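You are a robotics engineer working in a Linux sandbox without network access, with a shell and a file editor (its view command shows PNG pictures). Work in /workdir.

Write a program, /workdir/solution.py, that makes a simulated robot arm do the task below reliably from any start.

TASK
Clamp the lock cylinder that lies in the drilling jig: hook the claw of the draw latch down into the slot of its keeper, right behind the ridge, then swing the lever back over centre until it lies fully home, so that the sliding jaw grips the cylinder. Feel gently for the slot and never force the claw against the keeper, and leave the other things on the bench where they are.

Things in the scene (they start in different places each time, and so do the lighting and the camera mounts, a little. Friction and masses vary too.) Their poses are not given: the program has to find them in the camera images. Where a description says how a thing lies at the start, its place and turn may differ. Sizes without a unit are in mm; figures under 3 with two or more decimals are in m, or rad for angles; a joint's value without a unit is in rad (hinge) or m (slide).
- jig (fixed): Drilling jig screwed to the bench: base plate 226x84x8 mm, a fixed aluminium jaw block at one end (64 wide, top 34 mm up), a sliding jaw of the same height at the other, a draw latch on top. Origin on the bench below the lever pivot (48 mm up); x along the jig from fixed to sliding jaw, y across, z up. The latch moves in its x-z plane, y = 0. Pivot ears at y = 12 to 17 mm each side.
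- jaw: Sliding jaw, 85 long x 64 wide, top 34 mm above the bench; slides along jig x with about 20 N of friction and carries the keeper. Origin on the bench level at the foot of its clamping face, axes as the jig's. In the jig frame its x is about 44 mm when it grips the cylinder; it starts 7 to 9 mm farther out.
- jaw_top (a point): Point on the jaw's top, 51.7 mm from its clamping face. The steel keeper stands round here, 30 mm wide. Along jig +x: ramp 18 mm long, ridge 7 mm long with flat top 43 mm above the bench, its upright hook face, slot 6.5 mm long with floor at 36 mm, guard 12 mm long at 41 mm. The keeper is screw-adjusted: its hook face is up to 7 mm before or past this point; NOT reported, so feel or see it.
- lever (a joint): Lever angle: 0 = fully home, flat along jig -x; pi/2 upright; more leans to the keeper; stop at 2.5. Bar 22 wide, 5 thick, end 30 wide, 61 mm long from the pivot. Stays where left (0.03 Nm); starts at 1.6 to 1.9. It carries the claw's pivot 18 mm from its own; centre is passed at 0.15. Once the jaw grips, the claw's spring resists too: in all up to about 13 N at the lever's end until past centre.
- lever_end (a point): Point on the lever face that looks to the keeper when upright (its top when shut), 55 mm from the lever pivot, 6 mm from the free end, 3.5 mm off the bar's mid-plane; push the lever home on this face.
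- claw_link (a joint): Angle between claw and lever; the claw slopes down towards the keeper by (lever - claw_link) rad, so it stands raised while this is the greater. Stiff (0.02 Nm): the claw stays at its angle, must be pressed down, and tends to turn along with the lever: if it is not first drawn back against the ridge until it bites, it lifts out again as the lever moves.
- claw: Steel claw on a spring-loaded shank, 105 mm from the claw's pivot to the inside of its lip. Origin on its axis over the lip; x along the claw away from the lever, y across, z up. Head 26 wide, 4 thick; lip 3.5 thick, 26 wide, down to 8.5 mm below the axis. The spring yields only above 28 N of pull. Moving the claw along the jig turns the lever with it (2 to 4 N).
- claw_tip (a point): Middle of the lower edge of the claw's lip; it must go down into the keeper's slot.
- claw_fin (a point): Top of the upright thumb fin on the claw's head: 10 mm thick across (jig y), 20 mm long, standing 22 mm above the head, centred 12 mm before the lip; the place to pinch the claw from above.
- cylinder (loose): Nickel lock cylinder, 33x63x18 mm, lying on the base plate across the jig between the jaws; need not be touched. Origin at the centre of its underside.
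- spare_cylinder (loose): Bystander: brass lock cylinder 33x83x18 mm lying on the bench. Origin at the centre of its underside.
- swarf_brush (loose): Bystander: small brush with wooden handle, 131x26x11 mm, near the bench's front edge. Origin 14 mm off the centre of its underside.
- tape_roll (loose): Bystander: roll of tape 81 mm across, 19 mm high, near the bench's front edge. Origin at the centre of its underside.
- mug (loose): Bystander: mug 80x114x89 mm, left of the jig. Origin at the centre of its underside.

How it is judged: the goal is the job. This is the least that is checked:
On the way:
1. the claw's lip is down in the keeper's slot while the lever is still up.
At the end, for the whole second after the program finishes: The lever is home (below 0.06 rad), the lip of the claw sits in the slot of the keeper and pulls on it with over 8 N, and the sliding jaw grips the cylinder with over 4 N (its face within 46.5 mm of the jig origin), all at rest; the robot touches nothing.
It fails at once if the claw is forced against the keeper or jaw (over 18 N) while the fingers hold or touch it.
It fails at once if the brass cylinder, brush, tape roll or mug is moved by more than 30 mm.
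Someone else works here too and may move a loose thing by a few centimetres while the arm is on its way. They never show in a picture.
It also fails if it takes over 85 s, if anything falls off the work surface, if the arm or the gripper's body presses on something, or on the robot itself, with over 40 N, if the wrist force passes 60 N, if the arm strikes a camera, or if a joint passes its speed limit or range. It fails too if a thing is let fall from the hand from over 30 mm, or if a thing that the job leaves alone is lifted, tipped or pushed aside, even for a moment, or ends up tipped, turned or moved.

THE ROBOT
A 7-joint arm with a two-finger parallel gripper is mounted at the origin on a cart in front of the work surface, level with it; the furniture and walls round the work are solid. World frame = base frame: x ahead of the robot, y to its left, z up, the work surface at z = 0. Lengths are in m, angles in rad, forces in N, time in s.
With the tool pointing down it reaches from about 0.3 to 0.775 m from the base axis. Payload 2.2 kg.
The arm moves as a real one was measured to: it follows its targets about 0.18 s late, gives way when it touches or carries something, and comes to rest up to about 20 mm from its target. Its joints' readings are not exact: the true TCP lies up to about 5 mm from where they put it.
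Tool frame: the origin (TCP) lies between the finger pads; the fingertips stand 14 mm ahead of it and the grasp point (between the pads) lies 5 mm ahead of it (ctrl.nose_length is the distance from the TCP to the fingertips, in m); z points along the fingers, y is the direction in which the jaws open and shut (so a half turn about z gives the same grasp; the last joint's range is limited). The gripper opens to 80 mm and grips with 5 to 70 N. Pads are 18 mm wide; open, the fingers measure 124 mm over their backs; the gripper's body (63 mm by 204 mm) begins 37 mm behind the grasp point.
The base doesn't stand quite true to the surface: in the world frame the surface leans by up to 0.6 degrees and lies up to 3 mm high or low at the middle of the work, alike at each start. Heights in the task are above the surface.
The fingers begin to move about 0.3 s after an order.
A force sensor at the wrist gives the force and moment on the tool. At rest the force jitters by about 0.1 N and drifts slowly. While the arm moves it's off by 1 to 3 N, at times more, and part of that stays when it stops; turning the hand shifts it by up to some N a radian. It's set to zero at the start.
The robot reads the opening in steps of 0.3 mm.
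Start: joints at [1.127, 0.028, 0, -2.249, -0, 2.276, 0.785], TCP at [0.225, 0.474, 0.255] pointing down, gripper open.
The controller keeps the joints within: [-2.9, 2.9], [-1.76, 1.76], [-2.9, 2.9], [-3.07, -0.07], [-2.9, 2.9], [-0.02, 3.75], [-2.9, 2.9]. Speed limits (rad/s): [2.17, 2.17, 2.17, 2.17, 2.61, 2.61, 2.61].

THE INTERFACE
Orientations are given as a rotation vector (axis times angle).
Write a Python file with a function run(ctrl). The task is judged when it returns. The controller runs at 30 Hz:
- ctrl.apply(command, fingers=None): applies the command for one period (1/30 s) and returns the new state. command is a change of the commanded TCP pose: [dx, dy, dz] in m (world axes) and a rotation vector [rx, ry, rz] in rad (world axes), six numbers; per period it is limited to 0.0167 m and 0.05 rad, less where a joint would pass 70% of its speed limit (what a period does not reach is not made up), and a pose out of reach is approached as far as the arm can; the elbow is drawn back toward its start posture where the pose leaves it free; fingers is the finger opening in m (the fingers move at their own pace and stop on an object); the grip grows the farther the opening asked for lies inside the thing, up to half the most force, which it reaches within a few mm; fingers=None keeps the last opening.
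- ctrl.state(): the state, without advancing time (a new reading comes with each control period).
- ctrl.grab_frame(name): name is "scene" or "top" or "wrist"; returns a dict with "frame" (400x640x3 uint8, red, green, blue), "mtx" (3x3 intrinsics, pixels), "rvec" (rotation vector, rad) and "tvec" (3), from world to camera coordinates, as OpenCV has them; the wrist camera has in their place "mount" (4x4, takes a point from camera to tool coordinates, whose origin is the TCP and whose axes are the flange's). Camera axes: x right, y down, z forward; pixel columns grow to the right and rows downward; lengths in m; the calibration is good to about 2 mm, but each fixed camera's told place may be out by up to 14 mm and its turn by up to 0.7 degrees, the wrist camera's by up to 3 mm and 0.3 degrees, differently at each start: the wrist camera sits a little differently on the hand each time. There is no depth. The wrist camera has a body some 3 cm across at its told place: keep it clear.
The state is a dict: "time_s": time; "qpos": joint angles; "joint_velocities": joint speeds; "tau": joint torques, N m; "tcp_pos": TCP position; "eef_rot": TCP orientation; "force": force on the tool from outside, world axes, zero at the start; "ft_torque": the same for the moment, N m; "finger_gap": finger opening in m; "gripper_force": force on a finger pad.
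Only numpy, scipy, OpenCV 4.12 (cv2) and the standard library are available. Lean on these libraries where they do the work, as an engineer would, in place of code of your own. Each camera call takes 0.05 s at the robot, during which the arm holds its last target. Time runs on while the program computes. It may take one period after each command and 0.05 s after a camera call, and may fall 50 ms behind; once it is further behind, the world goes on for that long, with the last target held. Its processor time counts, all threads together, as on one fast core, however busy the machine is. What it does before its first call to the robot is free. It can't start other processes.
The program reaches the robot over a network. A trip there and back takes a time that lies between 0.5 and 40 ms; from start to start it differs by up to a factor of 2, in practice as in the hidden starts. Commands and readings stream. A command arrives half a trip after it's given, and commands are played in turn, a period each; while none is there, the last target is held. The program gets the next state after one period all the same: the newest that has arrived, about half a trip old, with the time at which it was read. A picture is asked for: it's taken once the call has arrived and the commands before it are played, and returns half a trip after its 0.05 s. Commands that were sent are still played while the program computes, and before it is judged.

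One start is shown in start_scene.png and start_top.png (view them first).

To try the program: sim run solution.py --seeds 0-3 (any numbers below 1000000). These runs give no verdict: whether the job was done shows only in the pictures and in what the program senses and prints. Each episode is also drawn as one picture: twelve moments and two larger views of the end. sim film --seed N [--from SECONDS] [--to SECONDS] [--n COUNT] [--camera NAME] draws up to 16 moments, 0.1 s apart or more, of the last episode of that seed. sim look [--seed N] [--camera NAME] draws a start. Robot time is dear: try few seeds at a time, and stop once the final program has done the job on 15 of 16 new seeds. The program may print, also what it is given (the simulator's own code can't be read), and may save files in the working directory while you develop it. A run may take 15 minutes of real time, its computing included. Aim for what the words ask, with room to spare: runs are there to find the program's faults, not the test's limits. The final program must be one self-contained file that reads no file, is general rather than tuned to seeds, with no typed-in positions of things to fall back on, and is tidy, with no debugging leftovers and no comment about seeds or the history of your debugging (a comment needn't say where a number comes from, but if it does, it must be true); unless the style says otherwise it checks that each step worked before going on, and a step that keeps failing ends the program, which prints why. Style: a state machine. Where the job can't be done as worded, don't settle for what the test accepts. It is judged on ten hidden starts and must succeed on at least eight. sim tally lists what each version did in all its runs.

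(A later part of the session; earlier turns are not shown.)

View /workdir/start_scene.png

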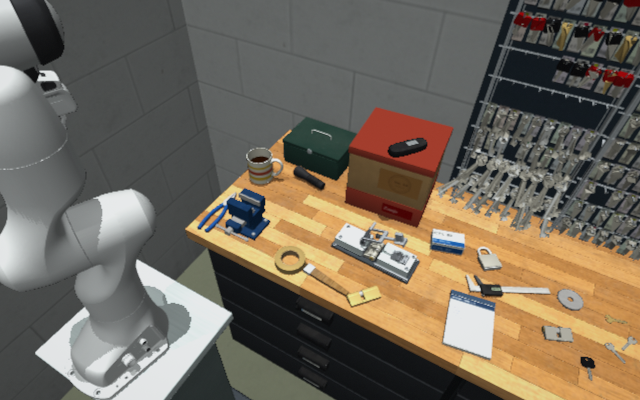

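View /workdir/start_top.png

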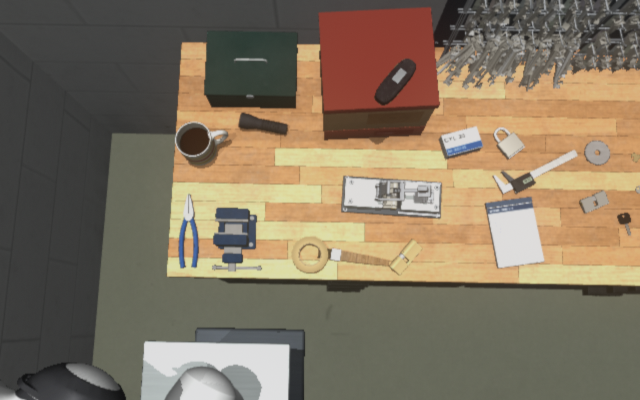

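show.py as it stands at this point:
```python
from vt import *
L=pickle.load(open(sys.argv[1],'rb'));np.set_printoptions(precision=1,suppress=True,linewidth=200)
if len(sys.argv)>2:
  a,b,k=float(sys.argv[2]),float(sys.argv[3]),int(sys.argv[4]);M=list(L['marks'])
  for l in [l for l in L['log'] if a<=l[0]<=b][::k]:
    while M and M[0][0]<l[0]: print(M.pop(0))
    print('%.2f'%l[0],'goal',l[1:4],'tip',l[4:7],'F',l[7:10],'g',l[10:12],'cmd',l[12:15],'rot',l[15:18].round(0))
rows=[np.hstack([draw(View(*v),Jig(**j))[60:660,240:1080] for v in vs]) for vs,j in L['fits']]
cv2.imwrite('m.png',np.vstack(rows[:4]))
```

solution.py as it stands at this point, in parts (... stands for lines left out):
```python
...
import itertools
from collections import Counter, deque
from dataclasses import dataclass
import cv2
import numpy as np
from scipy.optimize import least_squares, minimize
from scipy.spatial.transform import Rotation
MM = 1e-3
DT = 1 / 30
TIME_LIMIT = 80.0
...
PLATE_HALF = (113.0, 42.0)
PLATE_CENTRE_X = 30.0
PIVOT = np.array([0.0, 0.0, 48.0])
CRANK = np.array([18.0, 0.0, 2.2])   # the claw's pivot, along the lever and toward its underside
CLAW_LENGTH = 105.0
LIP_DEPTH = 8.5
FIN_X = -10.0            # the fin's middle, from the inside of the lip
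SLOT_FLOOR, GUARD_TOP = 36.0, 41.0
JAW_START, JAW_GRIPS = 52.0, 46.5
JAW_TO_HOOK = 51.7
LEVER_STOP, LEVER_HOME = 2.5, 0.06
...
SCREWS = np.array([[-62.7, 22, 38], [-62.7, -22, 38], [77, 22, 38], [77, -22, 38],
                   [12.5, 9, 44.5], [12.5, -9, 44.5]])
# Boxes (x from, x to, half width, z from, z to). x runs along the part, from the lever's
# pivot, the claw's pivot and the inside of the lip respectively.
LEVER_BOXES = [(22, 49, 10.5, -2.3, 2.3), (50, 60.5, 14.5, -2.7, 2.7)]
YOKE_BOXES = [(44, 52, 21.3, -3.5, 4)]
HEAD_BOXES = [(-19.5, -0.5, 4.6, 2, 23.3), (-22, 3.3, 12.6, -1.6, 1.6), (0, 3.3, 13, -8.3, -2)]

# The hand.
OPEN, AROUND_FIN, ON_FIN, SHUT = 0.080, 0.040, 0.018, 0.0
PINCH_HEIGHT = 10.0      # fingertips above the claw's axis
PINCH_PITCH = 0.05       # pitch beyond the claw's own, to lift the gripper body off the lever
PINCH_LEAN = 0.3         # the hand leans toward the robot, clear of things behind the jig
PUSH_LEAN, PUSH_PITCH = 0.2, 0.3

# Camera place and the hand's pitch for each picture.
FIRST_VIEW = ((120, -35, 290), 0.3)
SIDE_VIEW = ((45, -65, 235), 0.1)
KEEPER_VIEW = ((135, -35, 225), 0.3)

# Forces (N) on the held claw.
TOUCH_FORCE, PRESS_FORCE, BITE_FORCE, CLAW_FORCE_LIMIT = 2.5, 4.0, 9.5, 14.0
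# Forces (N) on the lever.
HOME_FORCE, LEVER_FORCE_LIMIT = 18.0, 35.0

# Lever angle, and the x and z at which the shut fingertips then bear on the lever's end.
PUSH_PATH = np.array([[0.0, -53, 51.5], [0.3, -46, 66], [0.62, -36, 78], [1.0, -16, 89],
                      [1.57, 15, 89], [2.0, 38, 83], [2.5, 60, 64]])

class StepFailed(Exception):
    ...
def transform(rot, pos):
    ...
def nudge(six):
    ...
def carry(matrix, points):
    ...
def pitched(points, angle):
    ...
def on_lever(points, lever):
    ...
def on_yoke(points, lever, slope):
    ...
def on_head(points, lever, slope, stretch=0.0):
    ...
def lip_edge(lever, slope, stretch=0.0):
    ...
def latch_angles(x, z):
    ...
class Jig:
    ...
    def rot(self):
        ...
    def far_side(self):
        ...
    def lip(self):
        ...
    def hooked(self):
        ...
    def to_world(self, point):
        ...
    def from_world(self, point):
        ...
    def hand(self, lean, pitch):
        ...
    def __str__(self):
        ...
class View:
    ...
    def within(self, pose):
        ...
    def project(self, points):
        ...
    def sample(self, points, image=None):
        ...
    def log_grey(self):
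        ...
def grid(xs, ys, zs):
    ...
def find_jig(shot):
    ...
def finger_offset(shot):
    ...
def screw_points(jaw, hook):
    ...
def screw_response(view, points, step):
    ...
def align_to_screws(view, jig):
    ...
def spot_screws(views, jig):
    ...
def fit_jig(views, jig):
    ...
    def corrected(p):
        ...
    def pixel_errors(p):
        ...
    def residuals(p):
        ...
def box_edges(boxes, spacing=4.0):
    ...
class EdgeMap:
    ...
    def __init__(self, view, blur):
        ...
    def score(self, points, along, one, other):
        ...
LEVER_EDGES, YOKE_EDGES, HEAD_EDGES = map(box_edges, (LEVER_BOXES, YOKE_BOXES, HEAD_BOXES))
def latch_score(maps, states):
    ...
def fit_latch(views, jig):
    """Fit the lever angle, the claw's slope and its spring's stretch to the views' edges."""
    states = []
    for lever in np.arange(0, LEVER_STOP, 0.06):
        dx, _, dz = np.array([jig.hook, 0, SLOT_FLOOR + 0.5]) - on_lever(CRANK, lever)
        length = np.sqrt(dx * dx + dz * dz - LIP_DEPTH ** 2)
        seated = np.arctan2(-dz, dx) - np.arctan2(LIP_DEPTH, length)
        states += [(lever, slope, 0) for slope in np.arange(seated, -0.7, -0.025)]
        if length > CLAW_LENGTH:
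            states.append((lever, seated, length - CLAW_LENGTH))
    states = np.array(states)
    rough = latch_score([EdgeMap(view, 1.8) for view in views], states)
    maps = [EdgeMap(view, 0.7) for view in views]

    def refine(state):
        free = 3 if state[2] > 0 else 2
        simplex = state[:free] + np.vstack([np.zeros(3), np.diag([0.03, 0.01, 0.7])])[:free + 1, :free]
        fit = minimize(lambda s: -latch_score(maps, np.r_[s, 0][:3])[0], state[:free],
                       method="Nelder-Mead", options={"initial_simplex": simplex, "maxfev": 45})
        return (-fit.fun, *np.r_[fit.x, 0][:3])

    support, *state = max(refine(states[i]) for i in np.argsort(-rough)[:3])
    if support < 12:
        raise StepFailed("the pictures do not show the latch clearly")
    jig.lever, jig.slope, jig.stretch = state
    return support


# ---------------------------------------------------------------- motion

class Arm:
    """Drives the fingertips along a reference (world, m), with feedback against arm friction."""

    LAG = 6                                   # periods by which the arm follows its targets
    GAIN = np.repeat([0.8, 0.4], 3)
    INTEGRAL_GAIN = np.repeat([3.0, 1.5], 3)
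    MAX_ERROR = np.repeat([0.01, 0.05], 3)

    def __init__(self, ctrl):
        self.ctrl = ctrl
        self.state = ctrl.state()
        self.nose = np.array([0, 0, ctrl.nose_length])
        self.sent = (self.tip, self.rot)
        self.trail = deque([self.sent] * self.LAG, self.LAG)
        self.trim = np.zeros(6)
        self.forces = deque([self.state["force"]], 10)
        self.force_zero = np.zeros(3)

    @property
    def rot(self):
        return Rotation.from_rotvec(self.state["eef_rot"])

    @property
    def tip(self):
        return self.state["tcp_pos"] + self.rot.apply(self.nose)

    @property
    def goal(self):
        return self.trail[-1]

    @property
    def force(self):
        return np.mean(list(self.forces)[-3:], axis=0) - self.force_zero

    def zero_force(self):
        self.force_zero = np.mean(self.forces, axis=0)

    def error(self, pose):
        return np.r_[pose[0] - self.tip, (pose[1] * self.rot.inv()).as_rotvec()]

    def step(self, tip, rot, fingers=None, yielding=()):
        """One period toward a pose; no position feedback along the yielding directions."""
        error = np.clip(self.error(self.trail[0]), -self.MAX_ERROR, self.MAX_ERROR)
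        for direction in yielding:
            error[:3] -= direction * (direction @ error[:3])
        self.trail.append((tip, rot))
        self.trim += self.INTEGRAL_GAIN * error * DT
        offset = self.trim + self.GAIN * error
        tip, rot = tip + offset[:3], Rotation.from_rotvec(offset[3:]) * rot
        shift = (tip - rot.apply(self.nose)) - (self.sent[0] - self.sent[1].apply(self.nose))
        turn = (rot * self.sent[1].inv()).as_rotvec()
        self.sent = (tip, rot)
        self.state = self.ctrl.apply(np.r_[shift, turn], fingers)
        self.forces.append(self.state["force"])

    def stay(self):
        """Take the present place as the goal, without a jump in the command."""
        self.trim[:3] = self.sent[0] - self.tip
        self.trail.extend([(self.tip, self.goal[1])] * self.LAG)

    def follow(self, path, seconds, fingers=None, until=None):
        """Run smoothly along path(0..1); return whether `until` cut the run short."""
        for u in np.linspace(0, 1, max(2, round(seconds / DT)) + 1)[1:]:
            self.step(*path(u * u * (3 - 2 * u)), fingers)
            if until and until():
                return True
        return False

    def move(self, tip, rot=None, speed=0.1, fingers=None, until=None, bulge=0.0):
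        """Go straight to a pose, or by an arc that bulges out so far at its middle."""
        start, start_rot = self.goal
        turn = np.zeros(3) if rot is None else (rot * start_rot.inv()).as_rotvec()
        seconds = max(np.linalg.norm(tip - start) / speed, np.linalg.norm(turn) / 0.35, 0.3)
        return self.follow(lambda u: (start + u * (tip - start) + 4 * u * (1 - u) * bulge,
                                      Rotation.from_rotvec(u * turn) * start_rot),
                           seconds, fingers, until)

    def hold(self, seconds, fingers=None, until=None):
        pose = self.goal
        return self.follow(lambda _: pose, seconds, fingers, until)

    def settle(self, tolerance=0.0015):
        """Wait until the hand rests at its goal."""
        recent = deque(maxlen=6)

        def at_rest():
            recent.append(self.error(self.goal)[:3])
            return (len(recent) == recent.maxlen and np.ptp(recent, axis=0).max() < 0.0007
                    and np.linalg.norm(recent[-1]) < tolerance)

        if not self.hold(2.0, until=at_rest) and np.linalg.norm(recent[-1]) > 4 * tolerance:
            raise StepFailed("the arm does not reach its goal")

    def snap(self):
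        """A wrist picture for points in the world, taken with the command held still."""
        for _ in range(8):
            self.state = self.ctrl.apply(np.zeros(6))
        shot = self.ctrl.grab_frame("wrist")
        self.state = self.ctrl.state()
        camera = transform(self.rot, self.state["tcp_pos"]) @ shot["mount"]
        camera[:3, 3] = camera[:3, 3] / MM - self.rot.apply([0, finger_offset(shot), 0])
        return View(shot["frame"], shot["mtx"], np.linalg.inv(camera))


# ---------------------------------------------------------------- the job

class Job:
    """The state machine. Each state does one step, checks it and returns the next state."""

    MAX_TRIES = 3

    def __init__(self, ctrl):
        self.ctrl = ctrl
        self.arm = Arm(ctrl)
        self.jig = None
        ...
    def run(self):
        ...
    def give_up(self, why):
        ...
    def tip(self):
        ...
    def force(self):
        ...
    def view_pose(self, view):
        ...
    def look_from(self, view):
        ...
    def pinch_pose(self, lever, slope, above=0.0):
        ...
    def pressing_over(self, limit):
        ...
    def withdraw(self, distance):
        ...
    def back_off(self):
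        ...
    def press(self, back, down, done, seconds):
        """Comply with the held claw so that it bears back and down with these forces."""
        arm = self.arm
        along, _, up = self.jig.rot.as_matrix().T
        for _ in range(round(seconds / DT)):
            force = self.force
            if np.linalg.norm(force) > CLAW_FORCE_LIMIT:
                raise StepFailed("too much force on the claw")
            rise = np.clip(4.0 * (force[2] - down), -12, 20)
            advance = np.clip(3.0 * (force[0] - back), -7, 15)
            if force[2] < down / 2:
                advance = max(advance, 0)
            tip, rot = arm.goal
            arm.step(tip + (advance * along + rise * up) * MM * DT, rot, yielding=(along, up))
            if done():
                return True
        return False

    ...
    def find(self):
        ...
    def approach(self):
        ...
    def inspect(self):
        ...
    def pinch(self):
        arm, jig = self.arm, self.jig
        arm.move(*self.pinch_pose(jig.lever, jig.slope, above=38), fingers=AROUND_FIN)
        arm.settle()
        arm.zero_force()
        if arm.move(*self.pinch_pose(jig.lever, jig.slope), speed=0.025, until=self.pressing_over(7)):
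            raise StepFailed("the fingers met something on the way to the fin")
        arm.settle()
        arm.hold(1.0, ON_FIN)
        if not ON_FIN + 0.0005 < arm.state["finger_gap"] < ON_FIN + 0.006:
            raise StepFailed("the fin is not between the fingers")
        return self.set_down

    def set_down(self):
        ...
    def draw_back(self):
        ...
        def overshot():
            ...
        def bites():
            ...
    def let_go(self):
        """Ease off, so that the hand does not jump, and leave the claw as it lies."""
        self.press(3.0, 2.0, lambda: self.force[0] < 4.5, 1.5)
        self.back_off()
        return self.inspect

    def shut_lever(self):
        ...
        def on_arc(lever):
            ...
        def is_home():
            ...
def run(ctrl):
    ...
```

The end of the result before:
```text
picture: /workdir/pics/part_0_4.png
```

```bash
cd /workdir; python3 - <<'E'
s=open('solution.py').read()
s=s.replace("SIDE_VIEW = ((45, -65, 235), 0.1)","SIDE_VIEW = ((45, -45, 240), 0.1)").replace("KEEPER_VIEW = ((135, -35, 225), 0.3)","KEEPER_VIEW = ((135, -35, 235), 0.3)")
s=s.replace("0.080, 0.040, 0.018, 0.0","0.080, 0.040, 0.0194, 0.0")
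s=s.replace('''fingers=None, yielding=()):
        """One period toward a pose; no position feedback along the yielding directions."""''','''fingers=None, yielding=False):
        """One period toward a pose; a yielding hand has feedback on its orientation only."""''')
s=s.replace('''        for direction in yielding:
            error[:3] -= direction * (direction @ error[:3])
''','''        if yielding:
            error[:3] = 0
''')
a=s.index("        along, _, up = self.jig.rot");b=s.index("            if done():")
s=s[:a]+'''        for _ in range(round(seconds / DT)):
            force = self.force
            if np.linalg.norm(force) > CLAW_FORCE_LIMIT:
                raise StepFailed("too much force on the claw")
            speed = np.clip(COMPLIANCE * (force - (back, 0, down)), -14, 20)
            if force[2] < down / 2:
                speed[0] = max(speed[0], 0)
            tip, rot = arm.goal
            arm.step(tip + self.jig.rot.apply(speed) * MM * DT, rot, yielding=True)
'''+s[b:]
s=s.replace("# Forces (N) on the lever.","COMPLIANCE = 4.0         # mm/s of yield for each N of force error\n# Forces (N) on the lever.")
s=s.replace('''        arm.settle()
        arm.zero_force()
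        under =''','''        arm.settle(0.0025)
        under =''')
s=s.replace("if not ON_FIN + 0.0005 < arm.state[\"finger_gap\"] < ON_FIN + 0.006:","if arm.state[\"gripper_force\"] < 2 or arm.state[\"finger_gap\"] > ON_FIN + 0.004:")
s=s.replace("3.0, 2.0, lambda","3.0, 2.5, lambda")
open('solution.py','w').write(s)
t=s.replace("        arm.hold(1.0, ON_FIN)\n","""        for g in (.0205,.020,.0198,.0196,.0194,.0192,.019,ON_FIN):
            arm.hold(0.8, g); print(g, arm.state['finger_gap'], arm.state['gripper_force'], self.force.round(1))
""").replace("MAX_TRIES = 3","MAX_TRIES = 1")
open('dbg.py','w').write(t+open('dbg_tail.py').read())
E
sed -i 's/\[60:660,240:1080\]/[0:450,240:1080]/' show.py; sim run dbg.py --seeds 4; python3 show.py d/r_510_250.pkl 22 60 5
```

```text
seed 4: ran (57.59 s, 1.61 s of it while the program computed)
  peaks (forces smoothed over 0.04 s; joint_speed as a share of its limit): {'wrist_N': 33.64, 'joint_speed': 0.54}
  printed:
      support 52.0 slope -0.310 stretch 0.0 [ 510.2 -252.4   -3.7] [ -0.72   0.52 -73.38]
    12.2 s: lever 1.78 rad, lip at x 104.2 z 90.0, hook face 105.3, jaw 52.1
    0.0205 0.020636 0.5109462328255177 [-0.2 -0.4 -0. ]
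    0.02 0.02002 5.358918383717537 [-1.3 -0.1 -1.6]
    0.0198 0.02002 9.626898318529129 [-1.3  0.4 -1.9]
    0.0196 0.02002 14.450534731149673 [-1.3  0.9 -2.3]
    0.0194 0.02002 20.109189748764038 [-1.1  1.6 -3.2]
    0.0192 0.019712 25.871183574199677 [-0.9  2.1 -3.8]
    0.019 0.019712 31.60695254802704 [-0.9  2.4 -4.2]
    0.0194 0.02002 21.034451723098755 [-1.   2.7 -4.4]
      support 40.2 slope 0.165 stretch 0.0 [ 510.1 -252.4   -3.7] [ -0.85   0.83 -73.36]
    39.3 s: lever 1.93 rad, lip at x 106.5 z 39.9, hook face 105.2, jaw 52.0
      support 44.9 slope 0.176 stretch 0.0 [ 510.4 -251.9   -4. ] [ -0.53   0.48 -73.32]
    55.9 s: lever 1.60 rad, lip at x 100.1 z 39.3, hook face 98.3, jaw 45.0
    stopped: 'shut_lever' keeps failing
    /workdir/d/r_510_250.pkl find@0.0 approach@0.0 inspect@6.6 pinch@12.2 set_down@22.8 draw_back@27.9 let_go@31.5 back_off@32.6 inspect@34.6 shut_lever@39.3 back_off@50.1 inspect@51.3
seed 4 drawn, picture: /workdir/pics/film_9_4.png
1 run
(0.0, 'find')
(0.0, 'approach')
(6.6, 'inspect')
(12.175, 'pinch')
22.02 goal [ 89.    0.  104.6] tip [ 89.    0.3 104.4] F [-1.   2.6 -4.2] g [19.7 31.6] cmd [ 92.   -8.5 118.5] rot [-1. -0. -0.]
22.18 goal [ 89.    0.  104.6] tip [ 89.    0.3 104.4] F [-0.9  2.7 -4.4] g [19.7 31.6] cmd [ 92.   -8.6 118.6] rot [-1. -0. -0.]
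22.35 goal [ 89.    0.  104.6] tip [ 89.    0.2 104.4] F [-1.   2.7 -4.4] g [19.7 21.7] cmd [ 92.   -8.7 118.7] rot [-1. -0. -0.]
22.52 goal [ 89.    0.  104.6] tip [ 88.9   0.2 104.6] F [-1.1  2.8 -4.5] g [20. 21.] cmd [ 92.1  -8.8 118.6] rot [-0. -0. -1.]
22.68 goal [ 89.    0.  104.6] tip [ 88.9   0.2 104.6] F [-1.   2.7 -4.5] g [20. 21.] cmd [ 92.2  -8.8 118.5] rot [-0. -0. -1.]
(22.7833, 'set_down')
22.85 goal [ 89.1  -0.  104.5] tip [ 88.9   0.2 104.6] F [-1.   2.8 -4.5] g [20. 21.] cmd [ 92.3  -8.9 118.4] rot [ 0.  0. -1.]
23.02 goal [ 89.5   0.  103.8] tip [ 88.9   0.2 104.6] F [-0.9  2.8 -4.5] g [20.  21.1] cmd [ 92.8  -9.  117.7] rot [ 8.  3. -0.]
23.18 goal [ 90.3  -0.  102.4] tip [ 88.9   0.  104.7] F [-0.9  2.9 -4.9] g [20.  21.5] cmd [ 94.   -9.  115.6] rot [20.  9.  1.]
23.35 goal [ 91.4   0.  100.3] tip [ 88.8  -0.5 104.7] F [-0.1  4.1 -5.4] g [20.  22.7] cmd [ 96.2  -8.7 111.7] rot [34. 18.  4.]
23.52 goal [92.6 -0.  97.8] tip [ 88.7  -1.4 104.5] F [ 0.8  4.6 -2.7] g [20.  26.3] cmd [ 99.3  -7.4 106.3] rot [43. 23.  8.]
23.68 goal [94.  -0.  94.8] tip [ 89.3  -1.7 102.9] F [ 1.   5.5 -5.3] g [20.  27.9] cmd [102.9  -6.3  99.6] rot [46. 16.  9.]
23.85 goal [95.3  0.  91.6] tip [91.3 -1.4 97.5] F [-0.   5.  -2.5] g [20. 24.] cmd [105.4  -5.7  96. ] rot [47. 12.  8.]
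24.02 goal [96.6  0.  88.1] tip [93.1 -1.4 93.8] F [-0.9  4.3 -2.5] g [20.  24.6] cmd [107.5  -5.1  92.1] rot [44. 10.  7.]
24.18 goal [97.8 -0.  84.7] tip [94.6 -1.3 90.2] F [-1.2  4.6 -2.5] g [20.  24.3] cmd [109.6  -4.4  87.6] rot [43.  8.  6.]
24.35 goal [98.8  0.  81.3] tip [96.3 -1.2 85.9] F [-1.5  3.6 -1.8] g [20.  23.6] cmd [111.2  -3.9  84. ] rot [41.  6.  5.]
24.52 goal [99.7 -0.  78.1] tip [97.5 -1.2 82.1] F [-1.9  3.4 -2.1] g [20.  23.6] cmd [112.5  -3.3  80.7] rot [36.  4.  4.]
24.68 goal [100.3   0.   75.2] tip [98.6 -1.1 78.5] F [-2.6  3.  -1.8] g [20.  23.4] cmd [113.6  -2.8  77.8] rot [32.  2.  3.]
24.85 goal [100.8  -0.   72.9] tip [99.4 -1.  75.3] F [-2.2  2.6 -1. ] g [20.  23.3] cmd [114.5  -2.3  75.6] rot [25.  0.  3.]
25.02 goal [101.2  -0.   71.2] tip [100.   -0.9  72.6] F [-2.2  1.9 -1.2] g [20.  23.2] cmd [115.1  -1.9  74.2] rot [17. -2.  2.]
25.18 goal [101.3   0.   70.2] tip [100.7  -0.8  70.7] F [-3.   1.9 -1.2] g [20.  23.3] cmd [115.4  -1.5  73.6] rot [ 9. -4.  2.]
25.35 goal [101.3   0.   70. ] tip [101.2  -0.7  69.4] F [-3.1  1.4 -1.5] g [20.  23.4] cmd [115.3  -1.2  73.9] rot [ 0. -5.  1.]
25.52 goal [101.4  -0.   70. ] tip [101.4  -0.5  69.1] F [-2.9  0.9 -1.5] g [20.  23.5] cmd [115.1  -1.   74.5] rot [-3. -5.  1.]
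25.68 goal [101.4   0.   69.9] tip [101.4  -0.5  69.2] F [-2.7  0.7 -1.4] g [20.  23.6] cmd [115.1  -0.9  74.7] rot [-2. -3.  1.]
25.85 goal [101.5   0.   69.6] tip [101.4  -0.4  69.2] F [-2.7  0.6 -1.5] g [20.  23.7] cmd [115.1  -0.7  74.7] rot [-0. -1.  1.]
26.02 goal [101.6  -0.   69.1] tip [101.4  -0.3  69.3] F [-2.5  0.4 -1.6] g [20.  24.1] cmd [115.4  -0.6  74.2] rot [3. 1. 1.]
26.18 goal [101.8   0.   68.5] tip [101.4  -0.3  69.2] F [-2.5  0.5 -1.8] g [20.  24.3] cmd [115.7  -0.5  73.2] rot [5. 2. 0.]
26.35 goal [102.    0.   67.7] tip [101.6  -0.3  68.4] F [-2.6  0.3 -2.1] g [20.  24.1] cmd [116.   -0.3  72.5] rot [6. 2. 0.]
26.52 goal [102.2  -0.   66.8] tip [101.7  -0.3  67.6] F [-2.7 -0.2 -2. ] g [20.  24.1] cmd [116.4  -0.2  71.7] rot [7. 2. 0.]
26.68 goal [102.5   0.   65.9] tip [101.8  -0.3  66.8] F [-2.8  0.3 -1.8] g [20.  24.1] cmd [116.9  -0.   70.7] rot [ 8.  2. -0.]
26.85 goal [102.7   0.   64.8] tip [102.   -0.3  65.8] F [-2.8  0.2 -2. ] g [20.  24.1] cmd [117.4   0.1  69.7] rot [ 9.  1. -1.]
27.02 goal [103.    0.   63.7] tip [102.1  -0.3  64.7] F [-3.2 -0.  -1.7] g [20.  24.1] cmd [118.    0.2  68.7] rot [ 9.  1. -1.]
27.18 goal [103.2  -0.   62.5] tip [102.3  -0.3  63.5] F [-3.7 -0.  -1.7] g [20. 24.] cmd [118.6   0.3  67.6] rot [10.  1. -1.]
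27.35 goal [103.4   0.   61.3] tip [102.5  -0.2  62.3] F [-3.5  0.  -1.6] g [20. 24.] cmd [119.3   0.5  66.5] rot [10.  1. -1.]
27.52 goal [103.7  -0.   60.1] tip [102.6  -0.2  61.9] F [-4.1 -0.7 -0.9] g [20.  25.4] cmd [120.    0.6  64.8] rot [10.  1. -2.]
27.68 goal [103.9  -0.   58.8] tip [102.6  -0.3  61.8] F [-4.9 -1.3  0.3] g [20. 27.] cmd [120.8   0.7  62.1] rot [11.  1. -3.]
27.85 goal [104.1   0.   57.6] tip [102.7  -0.3  61.7] F [-5.9 -1.7  2.3] g [20.  28.8] cmd [121.7   0.8  58.9] rot [12.  1. -4.]
(27.8833, 'draw_back')
28.02 goal [100.8  -1.4  61.2] tip [102.7  -0.3  61.6] F [-7.2 -2.4  3.9] g [20.  30.9] cmd [120.   -0.2  57.8] rot [ 3. -1. -5.]
28.18 goal [98.5 -2.9 61.2] tip [102.7  -0.3  61.6] F [-7.4 -2.4  3.9] g [20.  31.5] cmd [117.7  -1.8  57.8] rot [-2. -1. -4.]
28.35 goal [96.1 -4.7 61.1] tip [102.7  -0.3  61.6] F [-7.4 -3.   4.1] g [20.  31.6] cmd [115.4  -3.6  57.7] rot [-3.  0. -4.]
28.52 goal [93.8 -6.7 61.3] tip [102.6  -0.3  61.5] F [-7.3 -2.8  4.6] g [20.  31.8] cmd [113.   -5.5  57.9] rot [-4.  1. -4.]
28.68 goal [91.5 -8.4 61.9] tip [102.6  -0.4  61.5] F [-6.4 -2.3  5.2] g [20.  32.1] cmd [110.7  -7.3  58.4] rot [-5.  3. -3.]
28.85 goal [89.1 -9.7 62.8] tip [102.5  -0.4  61.4] F [-5.5 -1.5  5.4] g [20.  32.3] cmd [108.4  -8.6  59.3] rot [-6.  4. -3.]
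29.02 goal [ 86.8 -10.6  63.7] tip [102.5  -0.4  61.4] F [-4.2 -0.9  4.8] g [20.  32.4] cmd [106.   -9.5  60.3] rot [-7.  4. -2.]
29.18 goal [ 84.5 -10.7  64.1] tip [102.5  -0.6  61.5] F [-3.8  1.3  3.9] g [20.  31.8] cmd [103.7  -9.6  60.6] rot [-5.  6. -0.]
29.35 goal [82.1 -9.7 63.8] tip [102.4  -0.5  61.5] F [-2.5  1.7  3.4] g [20.  31.4] cmd [101.4  -8.5  60.4] rot [-3.  8.  1.]
29.52 goal [79.8 -8.6 63.4] tip [102.3  -0.5  61.5] F [-1.3  1.3  3.3] g [20. 31.] cmd [99.  -7.5 59.9] rot [-0.  9.  2.]
29.68 goal [77.5 -8.  62.9] tip [102.2  -0.4  61.4] F [-0.4  0.6  3.2] g [20.  30.8] cmd [96.7 -6.8 59.5] rot [ 1. 10.  2.]
29.85 goal [75.1 -7.6 62.4] tip [102.2  -0.3  61.4] F [0.9 0.5 3.4] g [20.  30.5] cmd [94.4 -6.5 59. ] rot [ 3. 11.  2.]
30.02 goal [72.8 -7.3 62. ] tip [102.1  -0.3  61.4] F [2.1 0.3 3.4] g [20.  30.3] cmd [92.  -6.2 58.6] rot [ 5. 11.  2.]
30.18 goal [70.5 -7.2 61.5] tip [102.   -0.3  61.4] F [3.1 0.2 3.3] g [20.  30.1] cmd [89.7 -6.  58.1] rot [ 6. 12.  3.]
30.35 goal [68.1 -7.  61. ] tip [101.9  -0.3  61.4] F [4.1 0.4 3.2] g [20. 30.] cmd [87.4 -5.8 57.6] rot [ 7. 12.  3.]
30.52 goal [65.8 -6.7 60.5] tip [101.8  -0.3  61.4] F [5.1 0.5 3.1] g [20.  29.8] cmd [85.  -5.5 57. ] rot [ 9. 12.  3.]
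30.68 goal [63.5 -6.4 59.9] tip [101.7  -0.2  61.4] F [6.  0.4 3.4] g [20.  29.7] cmd [82.7 -5.2 56.5] rot [10. 12.  2.]
30.85 goal [61.1 -6.3 60. ] tip [100.3  -0.2  61.4] F [ 6.  -0.1  4.4] g [20.  28.4] cmd [80.4 -5.1 56.6] rot [10. 10.  1.]
31.02 goal [59.3 -6.2 59.8] tip [96.4 -0.9 59.4] F [5.7 0.9 0.3] g [20.  22.9] cmd [78.5 -5.1 56.4] rot [ 5.  6. -0.]
31.18 goal [58.8 -5.6 58. ] tip [96.2 -0.7 59. ] F [7.7 0.9 2.3] g [20.  23.4] cmd [78.  -4.5 54.6] rot [5. 7. 3.]
31.35 goal [57.7 -5.  57. ] tip [96.1 -0.7 59. ] F [8.2 0.8 2.7] g [20.  23.4] cmd [77.  -3.9 53.5] rot [5. 6. 3.]
(31.4833, 'let_go')
31.52 goal [57.7 -4.7 56.6] tip [96.1 -0.7 58.9] F [8.5 0.3 4. ] g [20.  23.4] cmd [77.  -3.5 53.2] rot [5. 6. 2.]
31.68 goal [61.1 -4.5 57.8] tip [96.1 -0.7 58.9] F [8.4 0.6 4.3] g [20.  23.4] cmd [80.3 -3.3 54.4] rot [5. 6. 2.]
31.85 goal [64.4 -4.  58.9] tip [96.1 -0.8 58.9] F [7.8 1.  3.8] g [20.  23.3] cmd [83.6 -2.9 55.4] rot [6. 6. 2.]
32.02 goal [67.4 -3.3 59.7] tip [96.2 -0.8 59. ] F [6.7 1.1 3.8] g [20.  23.1] cmd [86.7 -2.1 56.3] rot [6. 5. 2.]
32.18 goal [69.6 -2.7 60.4] tip [96.3 -0.8 59.1] F [6.1 1.2 2. ] g [20.  23.3] cmd [88.8 -1.6 57. ] rot [6. 4. 1.]
32.35 goal [71.8 -1.6 59.4] tip [96.3 -0.9 59.2] F [ 6.4  2.2 -0.2] g [20.  23.5] cmd [91.  -0.4 56. ] rot [ 5.  2. -0.]
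32.52 goal [73.8 -0.3 57.6] tip [96.4 -0.9 59.2] F [5.1 1.4 0.2] g [20.  23.7] cmd [93.   0.9 54.2] rot [ 4. -0. -2.]
(32.6167, 'back_off')
32.68 goal [96.4 -0.8 59.1] tip [96.5 -0.7 59.1] F [3.9 0.8 1.5] g [20. 24.] cmd [93.7  1.3 53.4] rot [ 0. -2. -3.]
32.85 goal [96.4 -0.8 59.1] tip [96.5 -0.5 58.7] F [3.5 0.2 2.6] g [20.  23.6] cmd [93.6  0.9 53.9] rot [-1. -3. -3.]
33.02 goal [96.4 -0.8 59.1] tip [95.1 -0.9 57.8] F [ 1.8 -0.8  0.9] g [24.6  0. ] cmd [94.   1.  54.3] rot [-6. -6. -5.]
33.18 goal [96.4 -0.8 59.1] tip [92.2 -0.6 55.6] F [ 0.2 -0.3  0.7] g [38.5  0. ] cmd [98.4  1.  57.7] rot [-13. -12.  -9.]
33.35 goal [96.4 -0.8 59.1] tip [93.  -1.4 55.4] F [ 0.7 -0.1  0.5] g [40.  0.] cmd [100.2   1.4  59.9] rot [-12. -12.  -8.]
33.52 goal [96.7 -1.3 60.5] tip [95.  -1.8 56.3] F [ 0.4 -0.7  0.2] g [40.  0.] cmd [100.2   1.9  62.4] rot [ -9. -11.  -6.]
33.68 goal [98.4 -3.6 67.7] tip [96.2 -1.1 57.3] F [ 0.4 -0.4  0.3] g [40.  0.] cmd [101.4  -0.7  70.6] rot [-7. -9. -5.]
33.85 goal [101.   -7.2  79.3] tip [98.3 -0.7 60.6] F [ 0.   0.1 -0.3] g [40.  0.] cmd [104.   -7.   87.6] rot [-3. -5. -5.]
34.02 goal [104.1 -11.5  92.8] tip [102.2  -2.9  73.2] F [ 0.8 -0.4 -0.5] g [40.  0.] cmd [106.  -14.6 105.3] rot [ 0. -3. -4.]
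34.18 goal [107.1 -15.8 106.2] tip [107.7  -8.3  93.5] F [ 0.4 -0.3 -0.7] g [40.  0.] cmd [106.1 -20.4 115.3] rot [-1. -1. -3.]
34.35 goal [109.5 -19.2 117. ] tip [111.5 -14.  109.1] F [ 1.4 -0.8  0.6] g [40.  0.] cmd [105.1 -23.8 121.9] rot [-1.  0.  1.]
34.52 goal [110.9 -21.1 123.1] tip [110.6 -17.8 115.7] F [ 1.1 -0.7  0. ] g [40.  0.] cmd [107.3 -26.  130.3] rot [-1. -2.  2.]
(34.5833, 'inspect')
34.68 goal [107.9 -23.7 124.1] tip [110.6 -19.7 121.6] F [0.3 0.  0.4] g [40.  0.] cmd [106.  -29.4 133.6] rot [-5. -4.  0.]
34.85 goal [ 91.9 -35.5 125.7] tip [110.4 -22.6 126.5] F [ 0.6 -0.2 -0. ] g [40.  0.] cmd [ 88.1 -41.1 131.7] rot [-27. -11.   4.]
35.02 goal [ 68.6 -52.7 128.1] tip [ 98.5 -31.  125.5] F [1.7 0.1 0.7] g [47.7  0. ] cmd [ 59.4 -61.8 134.2] rot [-57. -25.  13.]
35.18 goal [ 45.3 -69.9 130.5] tip [ 76.  -46.1 124.2] F [ 0.9 -0.4  0. ] g [64.1  0. ] cmd [ 30.6 -84.1 141.1] rot [-59. -20.  14.]
35.35 goal [ 29.2 -81.8 132.1] tip [ 46.3 -66.2 130.4] F [ 0.4 -0.4 -1.3] g [78.5  0. ] cmd [ 16.3 -97.6 142.4] rot [-45. -14.   8.]
35.52 goal [ 26.1 -84.1 132.4] tip [ 24.3 -85.4 137.8] F [-0.3 -1.2  1.4] g [80.1  0. ] cmd [ 19.2 -95.  136.4] rot [-16. -10.   7.]
35.68 goal [ 26.1 -84.1 132.4] tip [ 18.1 -93.3 137.6] F [-0.4 -0.6  0.4] g [80.1  0. ] cmd [ 25.4 -86.9 132.7] rot [  1. -10.   7.]
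35.85 goal [ 26.1 -84.1 132.4] tip [ 18.7 -93.2 135.1] F [ 0.5 -0.3  0.1] g [80.1  0. ] cmd [ 28.7 -82.6 132.7] rot [  3. -10.   8.]
36.02 goal [ 26.1 -84.1 132.4] tip [ 20.2 -90.  134.3] F [ 1.1 -0.5  0.2] g [80.1  0. ] cmd [ 31.6 -79.9 132.7] rot [ 2. -7.  6.]
36.18 goal [ 26.1 -84.1 132.4] tip [ 22.8 -85.8 134.5] F [ 0.3 -0.2  0.1] g [80.1  0. ] cmd [ 31.8 -81.5 131.4] rot [ 3. -3.  3.]
36.35 goal [ 26.1 -84.1 132.4] tip [ 23.7 -85.4 133.3] F [ 0.3 -0.1  0.4] g [80.1  0. ] cmd [ 32.2 -81.8 131.4] rot [ 1. -3.  4.]
36.52 goal [ 26.1 -84.1 132.4] tip [ 24.3 -86.4 132.5] F [ 0.4 -0.5  0.1] g [80.1  0. ] cmd [ 32.9 -80.  132.1] rot [ 1. -4.  3.]
36.68 goal [ 26.1 -84.1 132.4] tip [ 25.1 -85.4 133.2] F [ 0.4 -0.5  0.4] g [80.1  0. ] cmd [ 32.9 -79.5 131.5] rot [ 3. -2.  2.]
36.85 goal [ 26.1 -84.1 132.4] tip [ 25.2 -84.2 133.2] F [ 0.5 -0.2  0.2] g [80.1  0. ] cmd [ 33.2 -80.3 130.8] rot [ 3. -2.  1.]
37.35 goal [ 31.8 -83.3 132.5] tip [ 26.1 -85.2 132. ] F [ 0.4 -0.6 -0.2] g [80.1  0. ] cmd [ 38.4 -78.4 132. ] rot [18.  3.  2.]
37.52 goal [ 57.6 -79.6 132.8] tip [ 29.  -83.5 133.1] F [-0.4 -0.6  0.3] g [80.1  0. ] cmd [ 64.9 -74.9 131.8] rot [85. 25.  0.]
37.68 goal [ 85.5 -75.5 133.2] tip [ 43.9 -78.7 137.1] F [-1.2  0.2 -0. ] g [80.1  0. ] cmd [104.1 -71.  128.9] rot [99. 37. -1.]
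37.85 goal [ 95.1 -74.1 133.3] tip [ 78.5 -74.3 140.1] F [ 0.7 -0.   2. ] g [80.1  0. ] cmd [118.3 -71.2 122.9] rot [46. 32. -9.]
38.02 goal [ 95.1 -74.1 133.3] tip [106.8 -75.5 129.5] F [ 2.2 -0.8  0.5] g [80.1  0. ] cmd [103.7 -69.2 127.4] rot [ 2. 22. -5.]
38.18 goal [ 95.1 -74.1 133.3] tip [106.6 -73.5 119.7] F [ 0.8 -1.5 -0.7] g [80.1  0. ] cmd [ 96.8 -70.  138.9] rot [-14.  14.  -4.]
38.35 goal [ 95.1 -74.1 133.3] tip [102.8 -66.4 127.4] F [ 0.6  0.  -0.1] g [80.1  0. ] cmd [ 93.6 -77.1 142. ] rot [-10.  14.  -7.]
38.52 goal [ 95.1 -74.1 133.3] tip [ 99.2 -67.7 135.5] F [-0.  -0.5  0.9] g [80.1  0. ] cmd [ 93.3 -81.6 135.8] rot [-4. 14. -7.]
38.68 goal [ 95.1 -74.1 133.3] tip [ 95.7 -72.9 134.4] F [ 1. -1.  0.] g [80.1  0. ] cmd [ 95.1 -79.6 134. ] rot [-7.  6. -5.]
38.85 goal [ 95.1 -74.1 133.3] tip [ 94.2 -75.1 132.2] F [ 0.3 -0.8 -0.4] g [80.1  0. ] cmd [ 96.8 -77.1 136.5] rot [-10.   2.  -4.]
(39.2833, 'shut_lever')
39.74 goal [ 93.9 -73.6 133.2] tip [ 93.9 -76.1 132. ] F [ 0.4 -0.4  0.2] g [80.1  0. ] cmd [ 95.9 -75.7 137.1] rot [-9.  1. -6.]
39.91 goal [ 86.3 -62.3 132.4] tip [ 93.6 -75.8 132. ] F [ 0.5 -0.7  0.2] g [80.1  0. ] cmd [ 88.7 -63.5 136.9] rot [-13.  14.  -0.]
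40.08 goal [ 73.8 -43.6 131.1] tip [ 88.  -69.  131.9] F [ 0.7 -1.4  0.4] g [75.2  0. ] cmd [ 73.9 -39.1 135.6] rot [-19.  25.   6.]
40.24 goal [ 60.  -23.2 129.6] tip [ 72.9 -48.2 132.2] F [ 1.  -0.9 -0.8] g [59.4  0. ] cmd [ 60.9 -15.7 133. ] rot [-18.  25.   7.]
40.41 goal [ 49.   -6.7 128.5] tip [ 54.4 -22.2 133.7] F [-0.1  0.2  0.8] g [42.8  0. ] cmd [ 55.2  -2.9 128.4] rot [-9. 19.  2.]
40.58 goal [ 44.5  -0.  128. ] tip [ 44.   -5.8 132.5] F [0.2 0.5 0.3] g [25.9  0. ] cmd [ 54.4   2.1 124.9] rot [-2.  7. -3.]
40.74 goal [ 44.5  -0.  128. ] tip [ 43.5  -0.7 127.7] F [0.4 0.1 0.1] g [9.2 0. ] cmd [ 52.6   3.9 126.7] rot [-1. -1. -3.]
40.91 goal [ 44.5  -0.  128. ] tip [ 44.9   0.3 125.6] F [ 0.8 -0.2 -0.2] g [0.3 0. ] cmd [ 51.4   3.2 130. ] rot [-3. -2. -1.]
41.08 goal [ 44.5  -0.  128. ] tip [ 45.8   0.9 126.6] F [ 0.5 -0.5  0.3] g [0.3 0. ] cmd [ 50.2   2.4 130.3] rot [-1.  0. -0.]
41.24 goal [ 44.5  -0.  127. ] tip [ 45.9   1.  126.7] F [ 0.  -0.1  0.1] g [0.3 0. ] cmd [ 49.3   1.8 129.7] rot [-1.  0. -0.]
41.41 goal [ 44.5  -0.  121.5] tip [ 45.9   1.  126.7] F [ 0.  -0.1  0.1] g [0.3 0. ] cmd [ 48.6   1.3 124.4] rot [-1.  0. -0.]
41.58 goal [ 44.5  -0.  112.9] tip [ 45.8   0.9 126.2] F [ 0.1 -0.   0.6] g [0.3 0. ] cmd [ 47.9   0.8 111.4] rot [-2. -0. -0.]
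41.74 goal [ 44.5  -0.  103. ] tip [ 45.5   0.8 118.8] F [-0.9 -0.4  0.8] g [0.3 0. ] cmd [47.7  0.6 96.4] rot [-3. -3.  3.]
41.91 goal [44.5 -0.  93.6] tip [ 45.    0.6 103.1] F [-0.3 -0.2  0.9] g [0.3 0. ] cmd [47.5  0.3 89.1] rot [-2. -6.  9.]
42.08 goal [44.5 -0.  86.6] tip [44.1  0.3 90.3] F [-0.  -0.2 -0.2] g [0.3 0. ] cmd [48.2  0.3 86.8] rot [ -3. -10.  14.]
42.24 goal [44.5 -0.  83.9] tip [44.2  0.2 86.7] F [0.3 0.  0.1] g [0.3 0. ] cmd [48.5  0.4 83.3] rot [ -2. -10.  16.]
42.41 goal [44.5 -0.  83.9] tip [44.8  0.3 86.2] F [-0.  -0.   0.4] g [0.3 0. ] cmd [48.   0.1 80. ] rot [-0. -9. 17.]
42.58 goal [44.5 -0.  83.9] tip [44.8  0.2 83.7] F [-0.1  0.2  0.2] g [0.3 0. ] cmd [47.7  0.  81. ] rot [ 0. -8. 13.]
42.74 goal [44.5 -0.  83.9] tip [44.6  0.  82.2] F [0.1 0.1 0.3] g [0.3 0. ] cmd [47.8  0.2 83.1] rot [-0. -7. 10.]
42.91 goal [43.4 -0.  83.9] tip [44.6  0.  82.2] F [0.  0.3 0.3] g [0.3 0. ] cmd [46.7  0.2 84. ] rot [ 0. -7.  8.]
43.08 goal [39.  -0.  83.9] tip [44.5  0.1 82.3] F [0.  0.1 0.2] g [0.3 0. ] cmd [41.7  0.1 84.8] rot [ 0. -6.  6.]
43.24 goal [35.  -0.  83.9] tip [43.   1.6 82.1] F [ 0.3 -0.2  0. ] g [0.3 0. ] cmd [34.2 -1.1 85.5] rot [-0. -4.  4.]
43.41 goal [34.4 -0.  83.9] tip [38.   2.4 80.2] F [ 0.4 -0.   0.3] g [0.3 0. ] cmd [31.5 -3.1 88.2] rot [ 0. -4. -0.]
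43.58 goal [33.9 -0.  84.1] tip [35.8  1.7 81.4] F [ 2.1  0.5 -0.6] g [0.3 0.6] cmd [31.7 -3.7 90. ] rot [ 5. -2. -1.]
43.74 goal [32.9  0.  84.3] tip [35.3  1.  84. ] F [ 1.5  0.5 -0.9] g [0.3 1.1] cmd [30.1 -3.9 88.7] rot [ 8. -1. -1.]
43.91 goal [31.4 -0.  84.7] tip [35.2  0.9 84. ] F [ 2.6  1.5 -0.6] g [0.3 1.2] cmd [27.2 -4.1 89. ] rot [ 8. -1. -1.]
44.08 goal [29.6 -0.  85.2] tip [35.   0.8 84.1] F [ 3.1  2.2 -0.7] g [0.3 1.8] cmd [23.  -4.5 90. ] rot [ 9.  0. -1.]
44.24 goal [27.4 -0.  85.8] tip [34.3  0.8 84.5] F [ 5.   2.5 -1.5] g [0.3 2.8] cmd [17.9 -4.9 91. ] rot [13.  2. -1.]
44.41 goal [24.8 -0.  86.4] tip [33.5  0.9 84.9] F [ 6.6  2.8 -1.9] g [0.3 3.6] cmd [11.5 -5.3 92.2] rot [17.  5. -0.]
44.58 goal [22.   0.  87.2] tip [29.8  0.8 86.3] F [ 7.3  2.9 -1.1] g [0.3 3.6] cmd [ 6.1 -5.8 92.8] rot [13.  6.  0.]
44.74 goal [18.8 -0.  88. ] tip [24.4  0.7 87.9] F [ 6.9  3.3 -1.6] g [0.3 3.5] cmd [ 3.  -6.1 92.7] rot [ 9.  5. -1.]
44.91 goal [15.4  0.  88.9] tip [20.3  0.7 88.8] F [ 6.5  3.3 -1. ] g [0.3 3.5] cmd [-0.3 -6.4 93. ] rot [ 7.  5. -1.]
45.08 goal [11.7  0.  89. ] tip [17.7  0.7 89.2] F [ 7.5  3.5 -1.4] g [0.3 4.1] cmd [-5.1 -6.7 93.1] rot [ 8.  6. -1.]
45.24 goal [ 7.8  0.  89. ] tip [16.5  0.6 89.4] F [ 9.2  3.7 -1.4] g [0.3 4.7] cmd [-12.6  -7.   93. ] rot [11.  9.  2.]
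45.41 goal [ 3.7  0.  89. ] tip [12.8  0.5 89.7] F [10.3  3.7 -1. ] g [0.3 5. ] cmd [-20.   -7.2  92.5] rot [11. 10.  3.]
45.58 goal [-0.5 -0.  89. ] tip [ 9.2  0.5 89.8] F [12.1  4.1 -1.6] g [0.3 5.9] cmd [-26.9  -7.4  92. ] rot [14. 12.  4.]
45.74 goal [-4.8  0.  89. ] tip [ 3.9  0.4 89.2] F [12.6  3.9 -2.1] g [0.3 5.8] cmd [-33.4  -7.6  92. ] rot [11. 11.  3.]
45.91 goal [-9.3  0.  89. ] tip [-2.1  0.3 88. ] F [13.   3.9 -2.5] g [0.3 5.4] cmd [-38.2  -7.7  93.1] rot [9. 9. 1.]
46.08 goal [-13.7   0.   89. ] tip [-7.5 -0.8 88.4] F [12.   2.4 -1.5] g [0.3 4.8] cmd [-43.   -7.   93.7] rot [ 6.  6. -0.]
46.24 goal [-18.2  -0.   87.8] tip [-12.8  -1.9  89.5] F [12.3  2.5 -3.7] g [0.3 6.9] cmd [-47.1  -5.3  91.1] rot [ 6.  4. -2.]
46.41 goal [-22.5  -0.   85.4] tip [-17.6  -1.8  86.5] F [12.6  2.  -4.1] g [0.3 6.4] cmd [-51.7  -4.4  90.6] rot [ 5.  2. -2.]
46.58 goal [-26.8   0.   83. ] tip [-21.   -1.8  84. ] F [13.1  2.2 -4.4] g [0.3 6.7] cmd [-57.   -3.4  89.1] rot [ 5.  1. -1.]
46.74 goal [-31.1  -0.   80.7] tip [-23.7  -1.8  81.8] F [13.9  1.8 -5.2] g [0.3 7.6] cmd [-63.6  -2.5  87.3] rot [6. 2. 1.]
46.91 goal [-35.3  -0.   78.4] tip [-26.5  -1.8  79.1] F [16.5  2.1 -7. ] g [0.3 8.8] cmd [-70.8  -1.6  85.9] rot [10.  3.  4.]
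47.08 goal [-38.    0.   75.6] tip [-28.8  -1.8  76.7] F [19.3  1.8 -8.4] g [ 0.3 10.5] cmd [-77.6  -0.8  84.1] rot [14.  6.  8.]
47.24 goal [-40.3  -0.   72.8] tip [-30.5  -1.8  74.8] F [22.1  1.3 -9.2] g [ 0.3 12.1] cmd [-84.4   0.1  81.4] rot [17.  8. 11.]
47.41 goal [-42.5  -0.   70.2] tip [-31.9  -1.8  73.2] F [ 24.5   1.5 -10.4] g [ 0.3 13.6] cmd [-91.2   1.   78. ] rot [20. 10. 14.]
47.58 goal [-44.6   0.   67.6] tip [-33.3  -1.8  71.5] F [ 27.2   1.3 -11.3] g [ 0.3 14.9] cmd [-98.4   1.9  74.2] rot [24. 12. 18.]
47.74 goal [-46.4  -0.   65.1] tip [-35.   -1.7  68.9] F [ 30.    1.3 -11.3] g [ 0.3 16.3] cmd [-105.3    2.7   70.8] rot [25. 14. 18.]
47.91 goal [-47.8  -0.   62.3] tip [-66.6   2.7  65. ] F [ 7.8 -0.2 -3.9] g [0.3 0. ] cmd [-92.1   1.   68.5] rot [-27. -12.  -6.]
48.08 goal [-49.    0.   59.7] tip [-96.8   8.7  61.5] F [-2.3  0.6  0.2] g [0.3 0. ] cmd [-87.    4.7  67.6] rot [-46. -29. -47.]
48.24 goal [-50.1  -0.   57.5] tip [-91.9   8.7  62.2] F [0.2 0.  0.8] g [0.3 0. ] cmd [-83.    4.5  62.6] rot [-34. -21. -37.]
48.41 goal [-51.   -0.   55.6] tip [-85.5   6.7  61.9] F [0.3 0.2 0.2] g [0.3 0. ] cmd [-78.7   4.4  57.4] rot [-24. -15. -24.]
48.58 goal [-51.8  -0.   54. ] tip [-82.2   5.2  60.7] F [0.4 0.4 0.4] g [0.3 0. ] cmd [-74.1   5.1  52.4] rot [-18. -13. -17.]
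48.74 goal [-52.4  -0.   52.8] tip [-79.9   3.7  56.5] F [ 0.3 -0.3 -0.2] g [0.3 0. ] cmd [-69.2   5.9  50.7] rot [-14. -13. -10.]
48.91 goal [-52.8  -0.   51.9] tip [-77.9   2.1  52.9] F [-1.2  0.5  1.4] g [0.3 2.5] cmd [-63.9   7.6  51.6] rot [-12. -14.  -4.]
49.08 goal [-53.   -0.   51.5] tip [-77.8   2.4  53. ] F [-4.7 -1.3  2.8] g [0.3 2.7] cmd [-58.6   8.3  50.5] rot [-11. -13.  -4.]
49.24 goal [-53.    0.   51.3] tip [-77.6   2.4  53. ] F [-6.4 -2.5  3.3] g [0.3 3.9] cmd [-53.2   9.   49.2] rot [-11. -13.  -3.]
49.41 goal [-53.    0.   50.3] tip [-77.4   2.5  52.9] F [-9.  -3.6  5.1] g [0.3 5.4] cmd [-47.8   9.7  47.4] rot [-12. -13.  -3.]
49.58 goal [-53.   -0.   48.7] tip [-77.2   2.5  52.8] F [-11.4  -4.3   6.9] g [0.3 7. ] cmd [-42.4  10.4  44.3] rot [-15. -15.  -3.]
49.74 goal [-53.   -0.   46.7] tip [-77.    2.6  52.6] F [-14.3  -5.8   9.7] g [0.3 8.8] cmd [-37.   11.   39.7] rot [-19. -17.  -3.]
49.91 goal [-53.   -0.   44.7] tip [-76.9   2.7  52.4] F [-17.3  -7.6  13.5] g [ 0.3 10.8] cmd [-31.6  11.6  34. ] rot [-21. -18.  -3.]
50.08 goal [-53.  -0.  43.] tip [-76.7   2.7  52.1] F [-20.1  -9.3  17.7] g [ 0.3 13. ] cmd [-26.2  12.1  27.7] rot [-22. -18.  -3.]
(50.1083, 'back_off')
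50.24 goal [-76.    2.2  54.4] tip [-76.6   2.8  51.9] F [-23.  -10.7  21.8] g [ 0.3 14.9] cmd [-24.5  11.7  29. ] rot [-24. -19.  -2.]
50.41 goal [-73.4   0.5  62.7] tip [-76.5   2.8  51.9] F [-23.7 -10.8  20.9] g [ 0.3 14.8] cmd [-21.7   9.7  38.7] rot [-24. -19.  -2.]
50.58 goal [-69.6  -2.2  75. ] tip [-76.3   2.6  52.3] F [-24.9  -9.5  17.8] g [ 0.3 14.5] cmd [-15.5   5.3  59.2] rot [-25. -19.  -3.]
50.74 goal [-65.2  -5.1  89. ] tip [-76.    2.3  53.6] F [-25.2  -4.2   4.2] g [ 0.3 12.3] cmd [-6.3 -0.7 79.4] rot [-29. -21.  -7.]
50.91 goal [-61.   -8.  102.6] tip [-75.5   2.   56.1] F [-28.6  -0.5  -1.9] g [ 0.3 13.7] cmd [ 4.2 -7.9 97.9] rot [-36. -26. -11.]
51.08 goal [-57.6 -10.3 113.6] tip [-72.3   1.7  71.7] F [-31.6  -1.3   5.6] g [ 0.3 16.3] cmd [ 11.4 -15.  113.8] rot [-42. -22. -15.]
51.24 goal [-55.7 -11.6 119.7] tip [-44.7   0.3 108.1] F [-12.4   0.8   7.3] g [0.3 0. ] cmd [  7.6 -23.1 124.8] rot [ 4. 24. -0.]
(51.3083, 'inspect')
51.41 goal [-52.7 -14.3 120.8] tip [  0.4 -18.8 126.6] F [ 2.2 -1.   2.7] g [0.3 0. ] cmd [ -3.8 -26.3 110.9] rot [52. 50. 40.]
51.58 goal [-38.3 -27.1 122.9] tip [ -0.2 -25.9 117.8] F [-0.2  0.3  0.3] g [0.3 0. ] cmd [  6.4 -35.8 117.4] rot [ 9. 11. 29.]
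51.74 goal [-17.  -45.9 126.1] tip [  1.3 -29.3 114.1] F [-0.9  0.6 -0.6] g [8. 0.] cmd [ 21.2 -59.  130.1] rot [-32. -27.   8.]
51.91 goal [  4.9 -65.4 129.3] tip [ 19.1 -44.6 120.4] F [-0.3  1.4  1. ] g [24.3  0. ] cmd [ 36.4 -83.5 135.8] rot [-38. -37.  -2.]
52.08 goal [ 21.3 -79.8 131.7] tip [ 38.6 -72.2 128.7] F [-0.1  1.   0.7] g [41.  0.] cmd [ 47.9 -96.6 135.8] rot [-23. -27.  -1.]
52.24 goal [ 26.1 -84.1 132.4] tip [ 50.1 -92.1 132.1] F [ 0.4 -0.5 -0.1] g [57.9  0. ] cmd [ 49.8 -93.2 134.8] rot [-1. -5.  3.]
52.41 goal [ 26.1 -84.1 132.4] tip [ 51.8 -94.4 131.5] F [ 0.2 -0.3 -0.2] g [74.5  0. ] cmd [ 45.5 -90.3 136. ] rot [11.  3.  2.]
52.58 goal [ 26.1 -84.1 132.4] tip [ 48.5 -90.5 131.2] F [-0.2 -0.1 -0. ] g [79.8  0. ] cmd [ 40.3 -90.2 136.7] rot [10.  5. -4.]
52.74 goal [ 26.1 -84.1 132.4] tip [ 44.1 -88.4 130.9] F [ 0.1  0.3 -0.3] g [80.1  0. ] cmd [ 35.1 -90.2 137.8] rot [ 7.  5. -6.]
52.91 goal [ 26.1 -84.1 132.4] tip [ 39.4 -88.7 131.5] F [-0.2  0.1 -0.1] g [80.1  0. ] cmd [ 30.6 -87.9 138.1] rot [ 6.  4. -7.]
53.08 goal [ 26.1 -84.1 132.4] tip [ 34.7 -87.5 132.6] F [ 0.1 -0.1  0.4] g [80.1  0. ] cmd [ 26.  -85.6 137.4] rot [  6.   5. -10.]
53.24 goal [ 26.1 -84.1 132.4] tip [ 30.1 -85.3 132.5] F [-0.1 -0.1  0.4] g [80.1  0. ] cmd [ 26.3 -86.1 137.2] rot [  6.   6. -13.]
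53.41 goal [ 26.1 -84.1 132.4] tip [ 28.3 -84.9 131.8] F [ 0. -0.  0.] g [80.1  0. ] cmd [ 26.9 -86.3 137.9] rot [  6.   5. -14.]
53.91 goal [ 31.8 -83.3 132.5] tip [ 28.5 -84.7 132.5] F [-0. -0.  0.] g [80.1  0. ] cmd [ 31.3 -85.3 137.6] rot [ 22.  11. -13.]
54.08 goal [ 57.6 -79.6 132.8] tip [ 29.  -85.5 132.7] F [-0.2  0.3 -0.2] g [80.1  0. ] cmd [ 58.1 -80.5 137.9] rot [ 90.  31. -10.]
54.24 goal [ 85.5 -75.5 133.2] tip [ 38.6 -83.7 139.4] F [-1.7  0.2 -0.4] g [80.1  0. ] cmd [100.1 -70.8 133.6] rot [109.  41.  -3.]
54.41 goal [ 95.1 -74.1 133.3] tip [ 73.4 -76.2 146.8] F [0.3 0.4 1.7] g [80.1  0. ] cmd [114.8 -69.8 125. ] rot [53. 34.  2.]
54.58 goal [ 95.1 -74.1 133.3] tip [102.9 -74.6 133.8] F [ 1.8 -0.   0.2] g [80.1  0. ] cmd [104.7 -71.4 125.3] rot [ 7. 20.  7.]
54.74 goal [ 95.1 -74.1 133.3] tip [104.9 -74.5 118.7] F [-0.3 -0.9 -1.4] g [80.1  0. ] cmd [ 94.9 -70.8 139.8] rot [-11.   9.   8.]
54.91 goal [ 95.1 -74.1 133.3] tip [101.4 -68.  126.2] F [-0.1 -0.7  0. ] g [80.1  0. ] cmd [ 93.5 -76.3 144.4] rot [-9. 11.  3.]
55.08 goal [ 95.1 -74.1 133.3] tip [ 99.1 -67.9 136.9] F [-0.1  0.7  0.4] g [80.1  0. ] cmd [ 92.7 -81.2 136.2] rot [-1. 12.  0.]
55.24 goal [ 95.1 -74.1 133.3] tip [ 95.4 -72.7 135.9] F [0.2 0.1 0. ] g [80.1  0. ] cmd [ 94.1 -80.  132.9] rot [-4.  5.  2.]
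55.41 goal [ 95.1 -74.1 133.3] tip [ 92.9 -75.9 132.5] F [-0.3 -0.5 -0.2] g [80.1  0. ] cmd [ 97.2 -76.6 136.1] rot [-9. -2.  2.]
```

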